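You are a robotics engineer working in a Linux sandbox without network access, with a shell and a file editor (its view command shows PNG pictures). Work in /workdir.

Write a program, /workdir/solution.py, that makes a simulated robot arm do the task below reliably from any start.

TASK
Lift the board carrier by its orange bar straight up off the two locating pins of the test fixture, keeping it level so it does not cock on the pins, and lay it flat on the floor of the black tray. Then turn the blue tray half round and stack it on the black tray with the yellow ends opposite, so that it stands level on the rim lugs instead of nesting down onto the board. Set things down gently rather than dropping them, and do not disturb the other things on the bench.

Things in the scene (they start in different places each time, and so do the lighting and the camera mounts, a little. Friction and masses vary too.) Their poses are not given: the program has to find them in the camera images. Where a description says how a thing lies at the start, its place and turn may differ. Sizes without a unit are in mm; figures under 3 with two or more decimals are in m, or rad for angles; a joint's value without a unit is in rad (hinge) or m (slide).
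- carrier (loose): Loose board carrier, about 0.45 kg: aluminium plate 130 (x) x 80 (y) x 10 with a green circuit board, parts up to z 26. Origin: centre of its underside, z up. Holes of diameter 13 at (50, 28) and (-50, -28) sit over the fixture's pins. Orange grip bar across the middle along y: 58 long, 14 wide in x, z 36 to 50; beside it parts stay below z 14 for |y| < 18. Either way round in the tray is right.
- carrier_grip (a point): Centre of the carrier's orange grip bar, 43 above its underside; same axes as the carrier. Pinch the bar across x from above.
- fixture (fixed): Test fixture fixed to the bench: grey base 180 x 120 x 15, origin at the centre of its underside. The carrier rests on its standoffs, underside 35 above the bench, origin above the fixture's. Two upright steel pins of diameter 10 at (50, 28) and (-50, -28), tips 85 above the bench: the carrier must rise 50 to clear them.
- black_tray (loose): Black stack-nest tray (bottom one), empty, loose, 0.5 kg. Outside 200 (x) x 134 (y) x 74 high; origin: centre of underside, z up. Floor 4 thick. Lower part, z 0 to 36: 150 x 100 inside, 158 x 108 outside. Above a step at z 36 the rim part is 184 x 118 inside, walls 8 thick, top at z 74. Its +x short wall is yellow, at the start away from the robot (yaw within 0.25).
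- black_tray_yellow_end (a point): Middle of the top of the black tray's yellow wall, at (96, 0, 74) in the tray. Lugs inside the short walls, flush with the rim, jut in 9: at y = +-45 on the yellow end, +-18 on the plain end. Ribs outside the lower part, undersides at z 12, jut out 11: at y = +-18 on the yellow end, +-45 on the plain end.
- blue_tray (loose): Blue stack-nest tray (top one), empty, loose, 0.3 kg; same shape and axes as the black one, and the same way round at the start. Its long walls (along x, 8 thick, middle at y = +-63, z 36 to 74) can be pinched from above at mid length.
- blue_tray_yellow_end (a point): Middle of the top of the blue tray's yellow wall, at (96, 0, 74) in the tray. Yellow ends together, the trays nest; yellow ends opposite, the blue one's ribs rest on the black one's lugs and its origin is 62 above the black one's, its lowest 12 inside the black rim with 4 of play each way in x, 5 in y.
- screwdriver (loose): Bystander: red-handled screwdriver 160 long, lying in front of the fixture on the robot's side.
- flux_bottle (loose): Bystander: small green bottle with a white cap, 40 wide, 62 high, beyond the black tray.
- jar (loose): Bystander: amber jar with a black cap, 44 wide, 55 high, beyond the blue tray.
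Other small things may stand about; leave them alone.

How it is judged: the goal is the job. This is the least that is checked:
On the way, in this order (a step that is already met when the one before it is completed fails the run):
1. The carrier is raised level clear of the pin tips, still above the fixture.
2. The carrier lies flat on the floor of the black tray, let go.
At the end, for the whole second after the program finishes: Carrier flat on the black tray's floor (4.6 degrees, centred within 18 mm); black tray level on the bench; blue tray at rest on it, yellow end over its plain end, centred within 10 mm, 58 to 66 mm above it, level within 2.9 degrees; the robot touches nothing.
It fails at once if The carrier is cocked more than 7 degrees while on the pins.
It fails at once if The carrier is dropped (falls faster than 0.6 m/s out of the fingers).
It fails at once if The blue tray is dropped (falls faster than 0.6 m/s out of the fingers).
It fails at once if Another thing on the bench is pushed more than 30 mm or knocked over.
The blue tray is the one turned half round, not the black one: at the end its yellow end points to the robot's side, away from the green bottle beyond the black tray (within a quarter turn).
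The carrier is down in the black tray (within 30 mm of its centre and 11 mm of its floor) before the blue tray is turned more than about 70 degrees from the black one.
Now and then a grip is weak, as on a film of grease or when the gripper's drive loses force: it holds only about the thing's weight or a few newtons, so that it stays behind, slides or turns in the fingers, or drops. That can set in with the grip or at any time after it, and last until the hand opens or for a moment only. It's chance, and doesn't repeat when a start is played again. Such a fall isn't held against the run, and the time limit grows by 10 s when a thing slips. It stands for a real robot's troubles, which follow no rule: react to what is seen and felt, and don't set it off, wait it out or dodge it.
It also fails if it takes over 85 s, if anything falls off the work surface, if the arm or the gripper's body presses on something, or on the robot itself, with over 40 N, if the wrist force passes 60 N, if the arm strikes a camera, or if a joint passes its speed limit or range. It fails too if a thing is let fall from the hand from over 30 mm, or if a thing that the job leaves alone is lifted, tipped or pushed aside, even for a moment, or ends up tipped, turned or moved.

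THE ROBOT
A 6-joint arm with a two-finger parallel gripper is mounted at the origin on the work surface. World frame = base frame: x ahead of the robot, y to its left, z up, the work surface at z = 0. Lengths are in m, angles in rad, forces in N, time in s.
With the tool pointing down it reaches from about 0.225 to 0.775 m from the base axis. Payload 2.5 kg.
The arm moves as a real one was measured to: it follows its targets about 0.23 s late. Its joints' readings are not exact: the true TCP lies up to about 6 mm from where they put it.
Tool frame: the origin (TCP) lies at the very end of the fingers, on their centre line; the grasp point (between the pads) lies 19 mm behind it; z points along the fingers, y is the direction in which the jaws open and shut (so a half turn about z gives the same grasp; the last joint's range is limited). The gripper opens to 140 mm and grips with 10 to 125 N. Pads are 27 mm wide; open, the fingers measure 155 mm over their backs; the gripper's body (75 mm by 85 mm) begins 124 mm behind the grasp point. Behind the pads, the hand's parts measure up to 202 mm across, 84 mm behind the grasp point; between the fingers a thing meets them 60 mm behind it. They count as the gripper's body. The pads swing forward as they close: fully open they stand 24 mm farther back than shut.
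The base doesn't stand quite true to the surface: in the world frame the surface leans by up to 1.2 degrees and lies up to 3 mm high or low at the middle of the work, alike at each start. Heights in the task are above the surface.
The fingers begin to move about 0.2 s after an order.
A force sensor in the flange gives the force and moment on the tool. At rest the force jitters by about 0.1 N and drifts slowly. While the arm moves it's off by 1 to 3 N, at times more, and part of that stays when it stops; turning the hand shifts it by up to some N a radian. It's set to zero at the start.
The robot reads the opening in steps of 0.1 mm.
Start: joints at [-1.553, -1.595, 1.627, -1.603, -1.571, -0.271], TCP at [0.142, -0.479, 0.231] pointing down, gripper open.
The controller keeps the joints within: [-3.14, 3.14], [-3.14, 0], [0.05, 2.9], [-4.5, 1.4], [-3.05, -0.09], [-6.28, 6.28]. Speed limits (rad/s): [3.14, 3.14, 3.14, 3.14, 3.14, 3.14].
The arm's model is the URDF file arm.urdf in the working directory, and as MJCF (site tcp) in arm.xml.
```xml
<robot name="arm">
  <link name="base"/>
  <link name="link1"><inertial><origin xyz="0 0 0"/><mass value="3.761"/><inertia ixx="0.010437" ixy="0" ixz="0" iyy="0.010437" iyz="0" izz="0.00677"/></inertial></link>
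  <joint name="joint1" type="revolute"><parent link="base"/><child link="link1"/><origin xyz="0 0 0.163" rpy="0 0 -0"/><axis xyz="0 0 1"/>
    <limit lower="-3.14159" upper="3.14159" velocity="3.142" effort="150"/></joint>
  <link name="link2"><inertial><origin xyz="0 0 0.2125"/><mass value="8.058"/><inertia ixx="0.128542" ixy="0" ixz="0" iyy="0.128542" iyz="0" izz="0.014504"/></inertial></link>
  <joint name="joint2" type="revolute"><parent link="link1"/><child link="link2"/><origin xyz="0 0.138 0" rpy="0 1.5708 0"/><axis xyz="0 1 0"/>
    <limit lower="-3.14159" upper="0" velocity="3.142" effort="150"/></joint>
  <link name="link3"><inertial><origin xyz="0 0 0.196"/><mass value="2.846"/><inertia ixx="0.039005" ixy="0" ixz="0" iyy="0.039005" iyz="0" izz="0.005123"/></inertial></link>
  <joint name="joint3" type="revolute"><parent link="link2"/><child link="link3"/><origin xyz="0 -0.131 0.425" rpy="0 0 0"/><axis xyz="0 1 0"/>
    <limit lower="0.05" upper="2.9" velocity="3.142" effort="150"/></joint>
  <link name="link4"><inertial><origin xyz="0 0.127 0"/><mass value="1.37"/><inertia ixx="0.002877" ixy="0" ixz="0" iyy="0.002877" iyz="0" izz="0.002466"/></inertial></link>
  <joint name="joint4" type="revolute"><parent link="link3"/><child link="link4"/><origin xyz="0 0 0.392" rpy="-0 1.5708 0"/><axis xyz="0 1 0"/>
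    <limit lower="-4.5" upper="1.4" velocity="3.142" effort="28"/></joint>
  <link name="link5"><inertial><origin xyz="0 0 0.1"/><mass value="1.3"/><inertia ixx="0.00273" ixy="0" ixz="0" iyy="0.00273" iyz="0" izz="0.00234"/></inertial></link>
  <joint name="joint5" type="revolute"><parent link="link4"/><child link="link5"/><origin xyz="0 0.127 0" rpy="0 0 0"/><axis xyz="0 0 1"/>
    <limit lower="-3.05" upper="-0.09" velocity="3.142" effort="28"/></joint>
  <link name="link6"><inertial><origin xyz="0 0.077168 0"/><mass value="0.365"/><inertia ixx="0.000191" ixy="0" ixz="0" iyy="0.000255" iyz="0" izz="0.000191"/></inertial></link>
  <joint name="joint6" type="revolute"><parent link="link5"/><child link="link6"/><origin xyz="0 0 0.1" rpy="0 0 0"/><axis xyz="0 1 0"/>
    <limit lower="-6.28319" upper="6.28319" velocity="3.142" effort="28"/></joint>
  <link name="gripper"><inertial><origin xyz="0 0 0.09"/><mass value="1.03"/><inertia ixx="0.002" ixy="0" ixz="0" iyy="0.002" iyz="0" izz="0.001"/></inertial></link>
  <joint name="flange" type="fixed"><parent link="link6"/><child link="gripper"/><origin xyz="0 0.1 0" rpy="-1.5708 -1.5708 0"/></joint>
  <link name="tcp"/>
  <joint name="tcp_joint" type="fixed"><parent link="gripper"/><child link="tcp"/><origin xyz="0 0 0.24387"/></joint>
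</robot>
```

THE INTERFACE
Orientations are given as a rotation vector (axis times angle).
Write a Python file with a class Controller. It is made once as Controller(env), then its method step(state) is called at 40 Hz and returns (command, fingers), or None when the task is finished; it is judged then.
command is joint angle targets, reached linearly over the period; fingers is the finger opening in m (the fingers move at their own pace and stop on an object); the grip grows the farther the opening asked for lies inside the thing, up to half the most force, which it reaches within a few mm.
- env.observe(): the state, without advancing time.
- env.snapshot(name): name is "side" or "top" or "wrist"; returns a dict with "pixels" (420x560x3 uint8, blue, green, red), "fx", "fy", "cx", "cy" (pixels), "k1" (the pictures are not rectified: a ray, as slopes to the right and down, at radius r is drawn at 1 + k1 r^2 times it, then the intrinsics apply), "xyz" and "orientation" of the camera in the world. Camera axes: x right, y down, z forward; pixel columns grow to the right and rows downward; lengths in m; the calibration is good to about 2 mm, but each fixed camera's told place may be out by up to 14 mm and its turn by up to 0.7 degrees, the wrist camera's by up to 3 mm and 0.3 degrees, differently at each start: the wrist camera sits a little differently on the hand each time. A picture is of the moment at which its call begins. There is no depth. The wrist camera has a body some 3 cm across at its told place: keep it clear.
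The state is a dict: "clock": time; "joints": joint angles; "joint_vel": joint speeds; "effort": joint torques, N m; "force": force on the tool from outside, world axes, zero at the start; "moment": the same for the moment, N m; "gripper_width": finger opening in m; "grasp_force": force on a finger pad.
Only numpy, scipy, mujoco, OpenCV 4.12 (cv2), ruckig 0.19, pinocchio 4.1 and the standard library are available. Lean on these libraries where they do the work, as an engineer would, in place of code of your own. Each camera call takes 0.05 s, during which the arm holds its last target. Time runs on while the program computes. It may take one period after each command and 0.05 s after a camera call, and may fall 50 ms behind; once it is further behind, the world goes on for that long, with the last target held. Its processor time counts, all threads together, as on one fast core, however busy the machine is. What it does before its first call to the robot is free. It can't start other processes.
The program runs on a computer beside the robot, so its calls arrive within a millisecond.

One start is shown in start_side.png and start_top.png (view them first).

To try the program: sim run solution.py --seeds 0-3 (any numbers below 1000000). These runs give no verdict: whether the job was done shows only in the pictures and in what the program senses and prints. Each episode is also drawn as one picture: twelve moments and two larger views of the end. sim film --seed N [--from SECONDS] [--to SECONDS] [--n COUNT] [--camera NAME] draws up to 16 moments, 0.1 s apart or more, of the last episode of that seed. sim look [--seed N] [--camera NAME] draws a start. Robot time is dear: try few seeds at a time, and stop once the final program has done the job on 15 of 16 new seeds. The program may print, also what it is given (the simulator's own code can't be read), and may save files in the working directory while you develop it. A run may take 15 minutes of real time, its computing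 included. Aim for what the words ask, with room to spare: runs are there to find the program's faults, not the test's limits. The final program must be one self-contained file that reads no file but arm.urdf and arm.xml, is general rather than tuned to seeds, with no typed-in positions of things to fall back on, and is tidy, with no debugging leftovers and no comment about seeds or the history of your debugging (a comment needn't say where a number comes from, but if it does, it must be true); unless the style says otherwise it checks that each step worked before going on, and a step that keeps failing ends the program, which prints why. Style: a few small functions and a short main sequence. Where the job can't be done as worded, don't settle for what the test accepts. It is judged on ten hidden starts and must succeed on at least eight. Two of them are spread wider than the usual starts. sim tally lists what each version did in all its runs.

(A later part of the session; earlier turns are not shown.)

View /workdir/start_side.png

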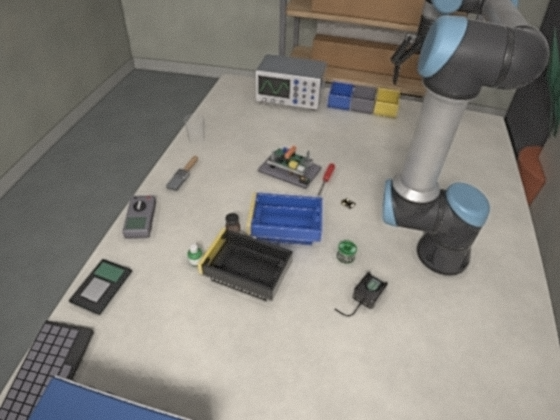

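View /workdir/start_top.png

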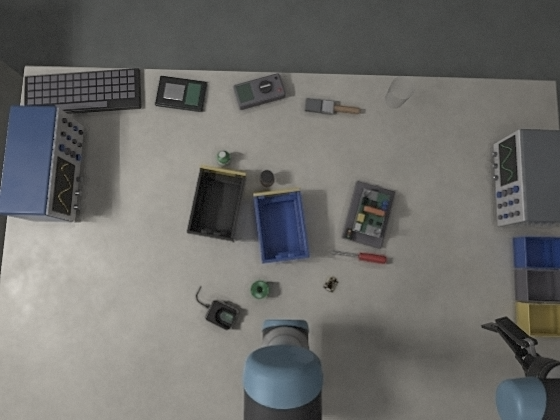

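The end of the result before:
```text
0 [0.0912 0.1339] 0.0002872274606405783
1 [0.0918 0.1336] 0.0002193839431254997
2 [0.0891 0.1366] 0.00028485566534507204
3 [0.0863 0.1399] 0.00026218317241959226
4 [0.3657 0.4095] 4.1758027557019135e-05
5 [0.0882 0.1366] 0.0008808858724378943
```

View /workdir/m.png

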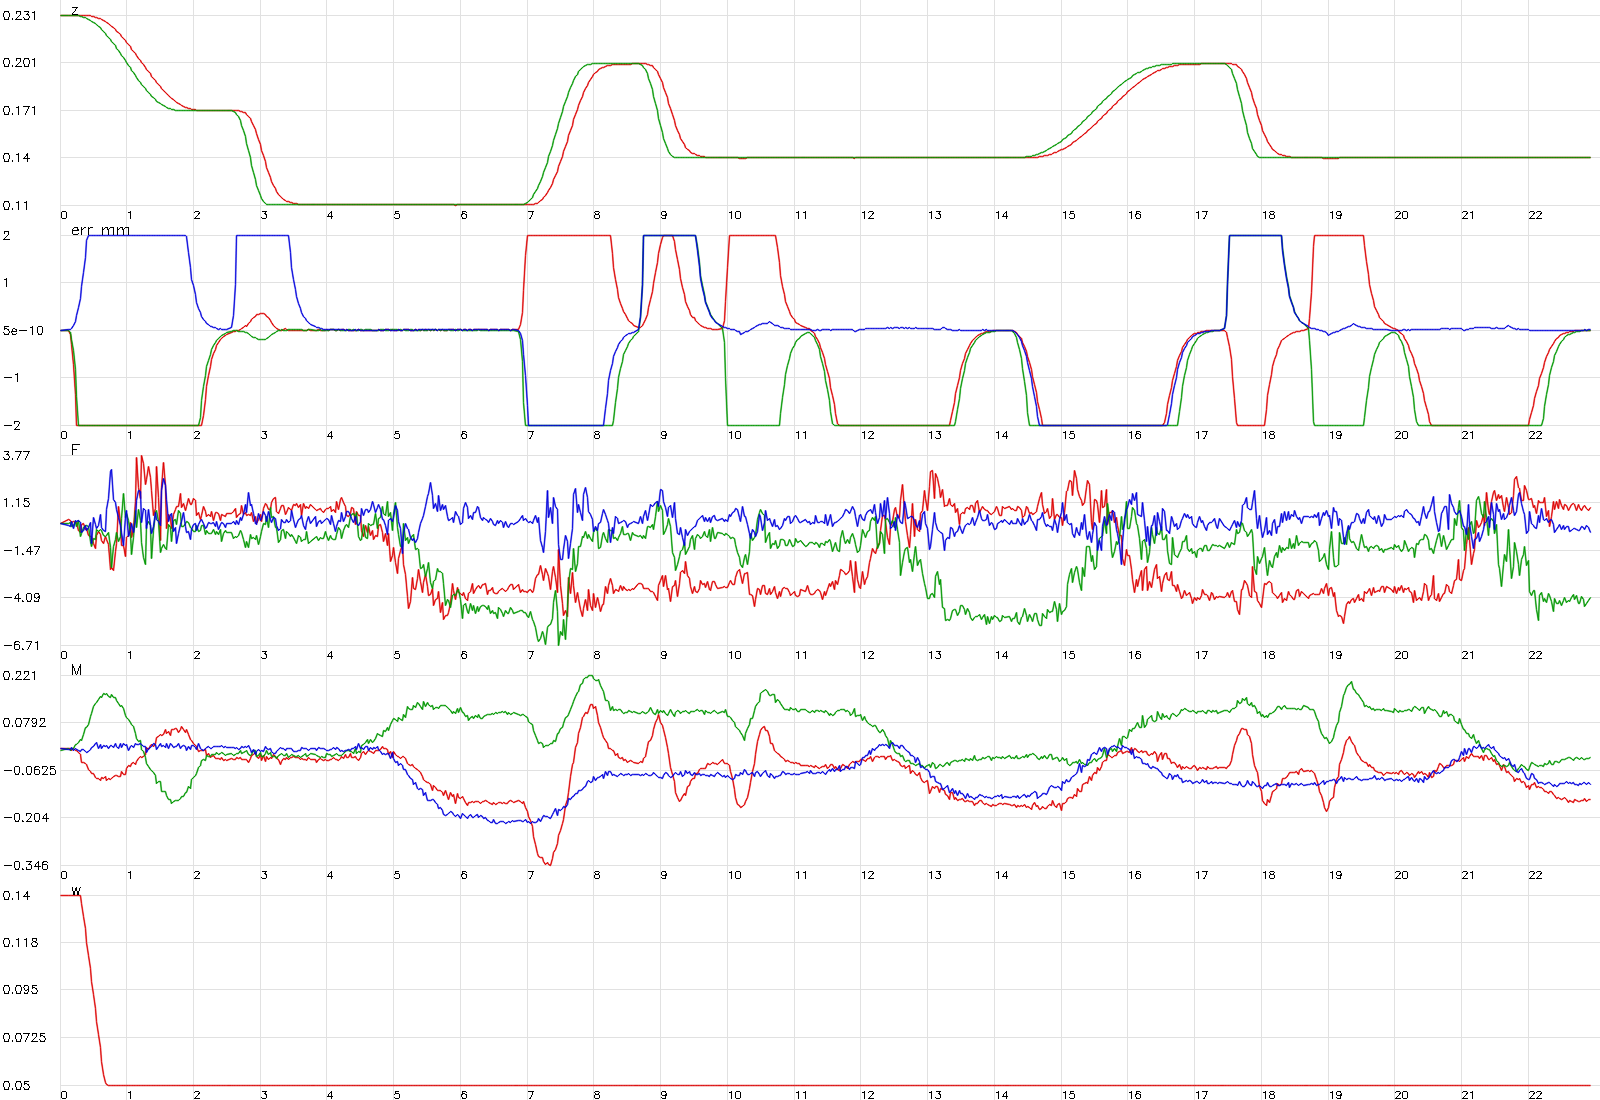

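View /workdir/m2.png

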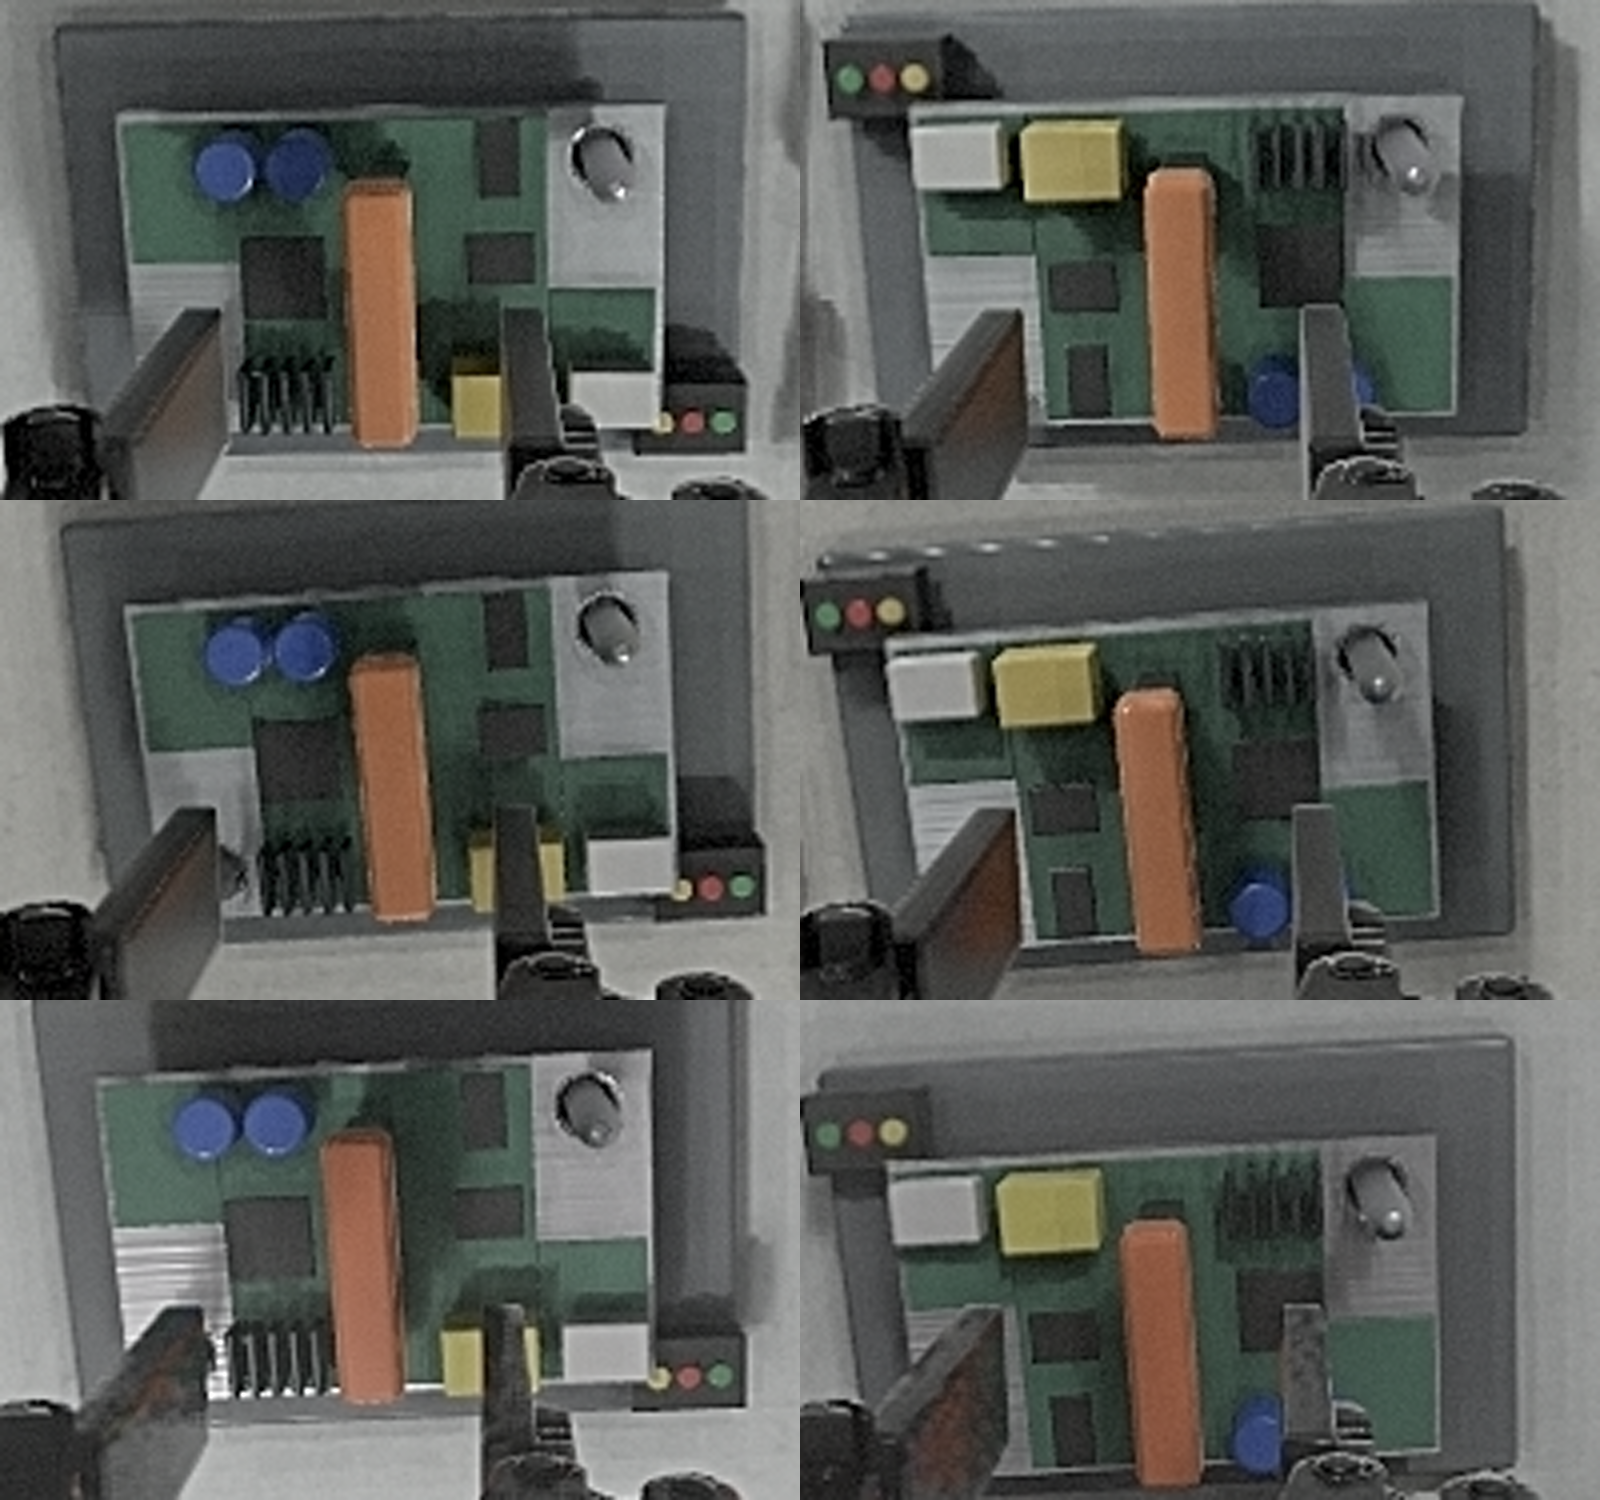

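```bash
cd /workdir; cat > vis.py <<'E'
from collections import namedtuple
import cv2, numpy as np
from scipy.spatial.transform import Rotation
cv2.setNumThreads(1)

def pose(xyz=(0,0,0), yaw=0.0, rotvec=None):
    T=np.eye(4); T[:3,:3]=Rotation.from_rotvec((0,0,yaw) if rotvec is None else rotvec).as_matrix(); T[:3,3]=xyz; return T
def apply(T,P): return P@T[:3,:3].T+T[:3,3]
inv=np.linalg.inv
def yaw_of(T): return np.arctan2(T[1,0],T[0,0])
BLUE,YELLOW,ORANGE,DARK,GREEN=range(5)
def colours(pixels):
    b,g,r=cv2.split(pixels.astype(np.float32))
    top=np.maximum(np.maximum(b,g),r); v=top+20
    maps=[(b-np.maximum(g,r))/v*4,(np.minimum(r,g)-b-abs(r-g)/2)/v*4,np.minimum(r-g,3*(g-b))/v*4,
          1.5-1.5*top/np.percentile(top[::4,::4],65),(g-np.maximum(r,b))/v*8]
    return [m.clip(0,1) for m in maps]
class View:
    def __init__(s,shot,wrist):
        s.shot=shot; s.pose=pose(shot['xyz'],rotvec=shot['orientation']); s.maps=colours(shot['pixels']); s.rows=222 if wrist else 420
        s.pixels=shot['pixels'].astype(np.float32)
    def project(s,P):
        Q=apply(inv(s.pose),P); u=Q[...,:2]/Q[...,2:]; c=s.shot
        return u*(1+c['k1']*(u*u).sum(-1,keepdims=True))*(c['fx'],c['fy'])+(c['cx'],c['cy'])
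def sample(im,uv): return cv2.remap(im,uv.astype(np.float32),None,cv2.INTER_LINEAR)
Thing=namedtuple('Thing','name top pattern boxes')
RIM=((-.1,.1),(-.067,.067),(.036,.074))
WALL=[(YELLOW,.096,.008,.134,1),(YELLOW,.096,.05,.134,-1)]
CARRIER=Thing('carrier',.05,[(ORANGE,0,.014,.058,1.5),(ORANGE,0,.04,.1,-1.5),(GREEN,0,.12,.07,1)],[(((-.006,.006),(-.028,.028),(.037,.049)),[ORANGE]),(((-.065,.065),(-.04,.04),(0,.01)),[])])
BLUET=Thing('blue',.074,[(BLUE,0,.2,.134,2),(BLUE,0,.26,.19,-2)]+WALL,[(RIM,[BLUE,YELLOW])])
BLACKT=Thing('black',.074,[(DARK,0,.2,.134,2),(DARK,0,.26,.19,-2),(BLUE,0,.2,.134,-1)]+WALL,[(RIM,[DARK,YELLOW])])

def search(view,thing,centre,reach,cell=.004):
    """thing: patches (colour, x, length, width, weight)"""
    size=max(np.hypot(abs(x)+l/2,w/2) for _,x,l,w,_ in thing.pattern)
    n=int(size/cell)+1
    axes=[centre[i]+cell*np.arange(-int(reach[i]/cell)-n,int(reach[i]/cell)+n+1) for i in (0,1)]
    X,Y=np.meshgrid(*axes)
    uv=view.project(np.dstack([X,Y,0*X+centre[2]+thing.top]))
    used=sorted({p[0] for p in thing.pattern})
    plan=np.dstack([sample(view.maps[c][:view.rows],uv) for c in used])
    U,V=np.meshgrid(*[cell*np.arange(-n,n+1)]*2)
    templ=np.zeros(U.shape+(len(used),),np.float32)
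    for c,x,l,w,k in thing.pattern:
        m=((l/2-abs(U-x))/cell+.5).clip(0,1)*((w/2-abs(V))/cell+.5).clip(0,1)
        templ[...,used.index(c)]+=k*m/m.sum()
    best=(-9,None)
    for deg in range(0,360,5):
        t=cv2.warpAffine(templ,cv2.getRotationMatrix2D((n,n),-deg,1),U.shape)
        _,s,_,(i,j)=cv2.minMaxLoc(cv2.matchTemplate(plan,t,cv2.TM_CCORR))
        if s>best[0]: best=(s,pose((axes[0][i+n],axes[1][j+n],centre[2]),np.radians(deg)))
    return best

def outline(view,box,T):
    C=np.stack(np.meshgrid(*box),-1).reshape(-1,3)
    hull=cv2.convexHull(view.project(apply(T,C)).astype(np.float32),returnPoints=False).ravel()
    P,N=[],[]
    for a,b in zip(C[hull],C[np.roll(hull,-1)]):
        n=int(np.linalg.norm(b-a)/.003)
        d=np.diff(view.project(apply(T,np.array([a,b]))),axis=0)[0]
        if np.linalg.norm(d)<8: continue
        P+=list(np.linspace(a,b,n+2)[1:-1]); N+=[np.array([d[1],-d[0]])/np.linalg.norm(d)]*n
    P,N=np.array(P),np.array(N)
    uv=view.project(apply(T,P))
    ok=((uv>3)&(uv<(556,view.rows))).all(1)
    return P[ok],N[ok],uv[ok]

def edges(view,box,tint,T,span,sharp):
    P,N,uv=outline(view,box,T)
    s=np.arange(-span-1,span+1.1,.5)
    at=uv[:,None]+s[:,None]*N[:,None]
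    if sharp:
        pr=sample(view.pixels,at); g=np.linalg.norm(pr[:,4:]-pr[:,:-4],axis=-1)/100
    else:
        pr=sum(sample(view.maps[c],at) for c in tint).clip(0,1); g=pr[:,:-4]-pr[:,4:]
    s=s[2:-2]
    g=cv2.blur(g,(1,3))*(1-.4*(s/span)**2)
    k=g.argmax(1)
    w=(g-.7*g.max(1,keepdims=True)).clip(0)*(abs(s-s[k,None])<=1.5)
    off=(w@s)/(w.sum(1)+1e-9)
    ok=(g.max(1)>.12)&(at[np.arange(len(k)),k+2,1]<view.rows)
    return P[ok],N[ok],(uv+off[:,None]*N)[ok],len(P)

from scipy.optimize import least_squares
def fit(view,thing,T0,sigma,spans=(20,8,4,2.5,2.5),dbg=None):
    x=np.zeros(6)
    at=lambda x:T0@pose(x[:3],rotvec=x[3:])
    for span in spans:
        sharp=span<=4
        E=[edges(view,box,tint,at(x),span,sharp) for box,tint in thing.boxes if tint or sharp]
        P,N,uv=(np.vstack([e[i] for e in E]) for i in range(3))
        miss=lambda x:((view.project(apply(at(x),P))-uv)*N).sum(1)
        w=np.ones(len(P))
        J=np.array([(miss(x+1e-5*e)-miss(x))/1e-5 for e in np.eye(6)]).T; r0=miss(x); x0=x.copy()
        for it in range(8):
            x=x0-np.linalg.solve(J.T*w@J/9+np.diag(1/np.array(sigma)**2),J.T*w@r0/9+x0/np.array(sigma)**2)
            r=r0+J@(x-x0); w=1/(1+(r/(span/5))**2)
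    r=miss(x)
    if dbg is not None:
        im=cv2.resize(view.shot['pixels'],None,fx=2,fy=2,interpolation=cv2.INTER_CUBIC)
        for p,e in zip(uv,r): cv2.circle(im,tuple((p*2+.5).round().astype(int)),1,(0,255,0) if abs(e)<1 else (0,0,255),-1)
        dbg.append(im)
    return at(x),(abs(r)<1).sum()/sum(e[3] for e in E),np.median(abs(r))
def show(T): return np.r_[T[:3,3]*1e3,np.degrees([T[0,2],T[1,2],yaw_of(T)])].round(2)
E
cat > t3.py <<'E'
import pickle,glob,time
from vis import *
np.set_printoptions(suppress=True,linewidth=150)
TH=dict(carrier=CARRIER,blue=BLUET,black=BLACKT)
for k,f in enumerate(sorted(glob.glob('data/p1*'))):
    D=pickle.load(open(f,'rb'));top=View(D['top'],False);G={};dbg=[]
    for n,th in TH.items():
        t=time.process_time();s,T=search(top,th,(.5,0,.035*(n=='carrier')),(.25,.55));G[n]=T;print(n,round(s,2),show(T),round(time.process_time()-t,3))
    for n,shot,st in D['views']:
        t=time.process_time();v=View(shot,True);s,T=search(v,TH[n],G[n][:3,3],(.05,.05),.003);t1=time.process_time()
        T2,q,med=fit(v,TH[n],T,[.02,.02,.02,.03,.03,.1],dbg=dbg)
        print('  ',n,round(s,2),show(T)[[0,1,5]],show(T2),round(q,2),round(med,2),round(t1-t,3),round(time.process_time()-t1,3))
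    a=[d[:520,160:760] for d in dbg];a.append(a[0]*0)
    cv2.imwrite(f'm{k}.png',np.vstack([np.hstack(a[i:i+3]) for i in range(0,12,3)]))
E
OMP_NUM_THREADS=1 python3 t3.py
```

```text
carrier 0.86 [ 604. -196.   35.    0.    0.    0.] 0.296
blue 0.95 [512. 280.   0.   0.   0.  10.] 0.33
black 0.85 [456.  68.   0.   0.   0.   0.] 0.501
   carrier 0.98 [ 604. -217.    0.] [ 605.13 -195.01   28.16    0.08   -0.05   -4.07] 0.96 0.19 0.075 0.013
   carrier 0.57 [ 604. -232.    0.] [ 602.83 -229.59   27.22    0.02   -0.28   -2.83] 0.71 0.29 0.076 0.012
   carrier 0.62 [ 610. -163.    0.] [ 608.84 -164.19   27.57    0.23    0.07   -3.74] 0.64 0.15 0.071 0.012
   black 0.95 [462.  65.   0.] [462.92  69.35  -2.01   0.2   -0.03  -2.27] 0.98 0.08 0.194 0.011
   black 0.9 [462.  65.   0.] [462.71  72.41  -7.05   0.39   0.    -2.42] 1.0 0.15 0.194 0.012
   black 1.01 [462.  68.   0.] [462.54  70.26  -2.19   0.52  -0.42  -2.23] 1.0 0.17 0.196 0.011
   black 0.45 [420.  77. -80.] [434.6  107.07   1.8    0.18   0.27 -92.05] 0.66 0.08 0.197 0.011
   blue 1.18 [515. 280.  10.] [506.08 280.5   -0.64   0.12   0.03   8.8 ] 0.84 0.15 0.13 0.011
   blue 1.11 [515. 280.  10.] [513.63 284.4   -5.45   0.28  -0.02   8.63] 1.0 0.18 0.116 0.01
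   blue 1.25 [515. 280.  10.] [513.73 282.6   -1.28   0.52  -0.23   8.81] 1.0 0.1 0.125 0.011
   blue 0.46 [464. 283. -70.] [479.45 305.83 -12.39   0.07   0.11 -81.05] 0.62 0.07 0.125 0.01
carrier 0.97 [ 572. -396.   35.    0.    0.  170.] 0.272
blue 1.0 [560.  44.   0.   0.   0.   5.] 0.312
black 1.06 [444. 220.   0.   0.   0.  10.] 0.464
   carrier 1.03 [ 569. -408.  170.] [ 570.93 -396.91   24.22    0.26   -0.18  170.95] 0.97 0.18 0.063 0.011
   carrier 0.67 [ 566. -426.  170.] [ 567.89 -422.35   31.46   -0.54    0.14  170.86] 0.7 0.18 0.068 0.011
   carrier 0.51 [ 569. -372. -135.] [ 562.8  -364.37   30.4    -0.18    0.06 -135.29] 0.41 0.39 0.07 0.011
   blue 1.06 [557.  44.   5.] [548.36  44.32  -5.52   0.24   0.03   3.22] 1.0 0.16 0.135 0.011
   blue 1.0 [557.  41.   5.] [547.98  46.82 -10.13   0.27   0.07   3.28] 0.95 0.1 0.127 0.011
   blue 1.13 [557.  44.   5.] [541.4   44.75  -4.89   0.6    0.12   3.15] 0.88 0.2 0.123 0.011
   blue 0.55 [512.  71. 105.] [525.21  76.86  -3.31   0.29   0.12  93.38] 0.68 0.11 0.131 0.011
   black 1.0 [450. 220.  10.] [450.18 222.04  -3.23   0.27   0.02   9.43] 1.0 0.13 0.184 0.01
   black 0.92 [450. 217.  10.] [449.18 224.88  -7.78   0.39   0.14   9.46] 1.0 0.11 0.193 0.011
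   black 1.06 [447. 223.  10.] [449.5  222.48  -2.88   0.52   0.04   9.61] 1.0 0.09 0.196 0.011
   black 0.5 [399. 193. 100.] [404.39 177.33  -6.5    0.1   -0.11  99.61] 0.32 0.15 0.196 0.01
carrier 0.89 [556. -16.  35.   0.   0. 160.] 0.275
blue 0.9 [488. 324.   0.   0.   0.  25.] 0.32
black 0.89 [ 488. -180.    0.    0.    0.   10.] 0.496
   black 0.89 [ 488. -186.   10.] [ 488.38 -184.88   -4.86    0.11    0.     10.29] 0.99 0.1 0.203 0.011
   black 0.79 [ 488. -189.   10.] [ 487.81 -183.16   -7.9     0.27    0.12   10.04] 0.99 0.11 0.199 0.011
   black 0.94 [ 485. -183.   10.] [ 487.55 -184.26   -5.45    0.52   -0.14   10.27] 1.0 0.13 0.191 0.011
   black 0.48 [ 440. -228.  -80.] [ 442.99 -235.31    4.64    0.     -0.    -79.64] 0.27 0.06 0.193 0.011
   carrier 1.09 [556. -31. -15.] [558.14 -23.99  29.2    0.89  -0.04 -15.38] 0.9 0.17 0.07 0.011
   carrier 0.75 [550. -49. -15.] [551.03 -48.06  29.3    0.78  -0.2  -15.21] 0.67 0.26 0.07 0.011
   carrier 0.39 [ 553.    5. -130.] [ 545.12   11.57   41.45   -0.13    0.07 -128.64] 0.28 1.05 0.067 0.011
   blue 1.05 [488. 318.  25.] [487.94 316.51  -0.95   0.19   0.11  26.89] 1.0 0.14 0.136 0.011
   blue 0.99 [488. 318.  25.] [480.37 313.34  -1.27   0.15   0.08  26.67] 0.97 0.12 0.137 0.011
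   blue 1.17 [488. 318.  25.] [487.54 316.65  -1.06   0.34   0.27  26.87] 1.0 0.12 0.138 0.011
   blue 0.51 [440. 297. -65.] [440. 297.   0.   0.   0. -65.] 0.0 nan 0.136 0.011
numpy/_core/fromnumeric.py:3860: RuntimeWarning: Mean of empty slice.
  return _methods._mean(a, axis=axis, dtype=dtype,
numpy/_core/_methods.py:144: RuntimeWarning: invalid value encountered in scalar divide
  ret = ret.dtype.type(ret / rcount)
```

View /workdir/m0.png

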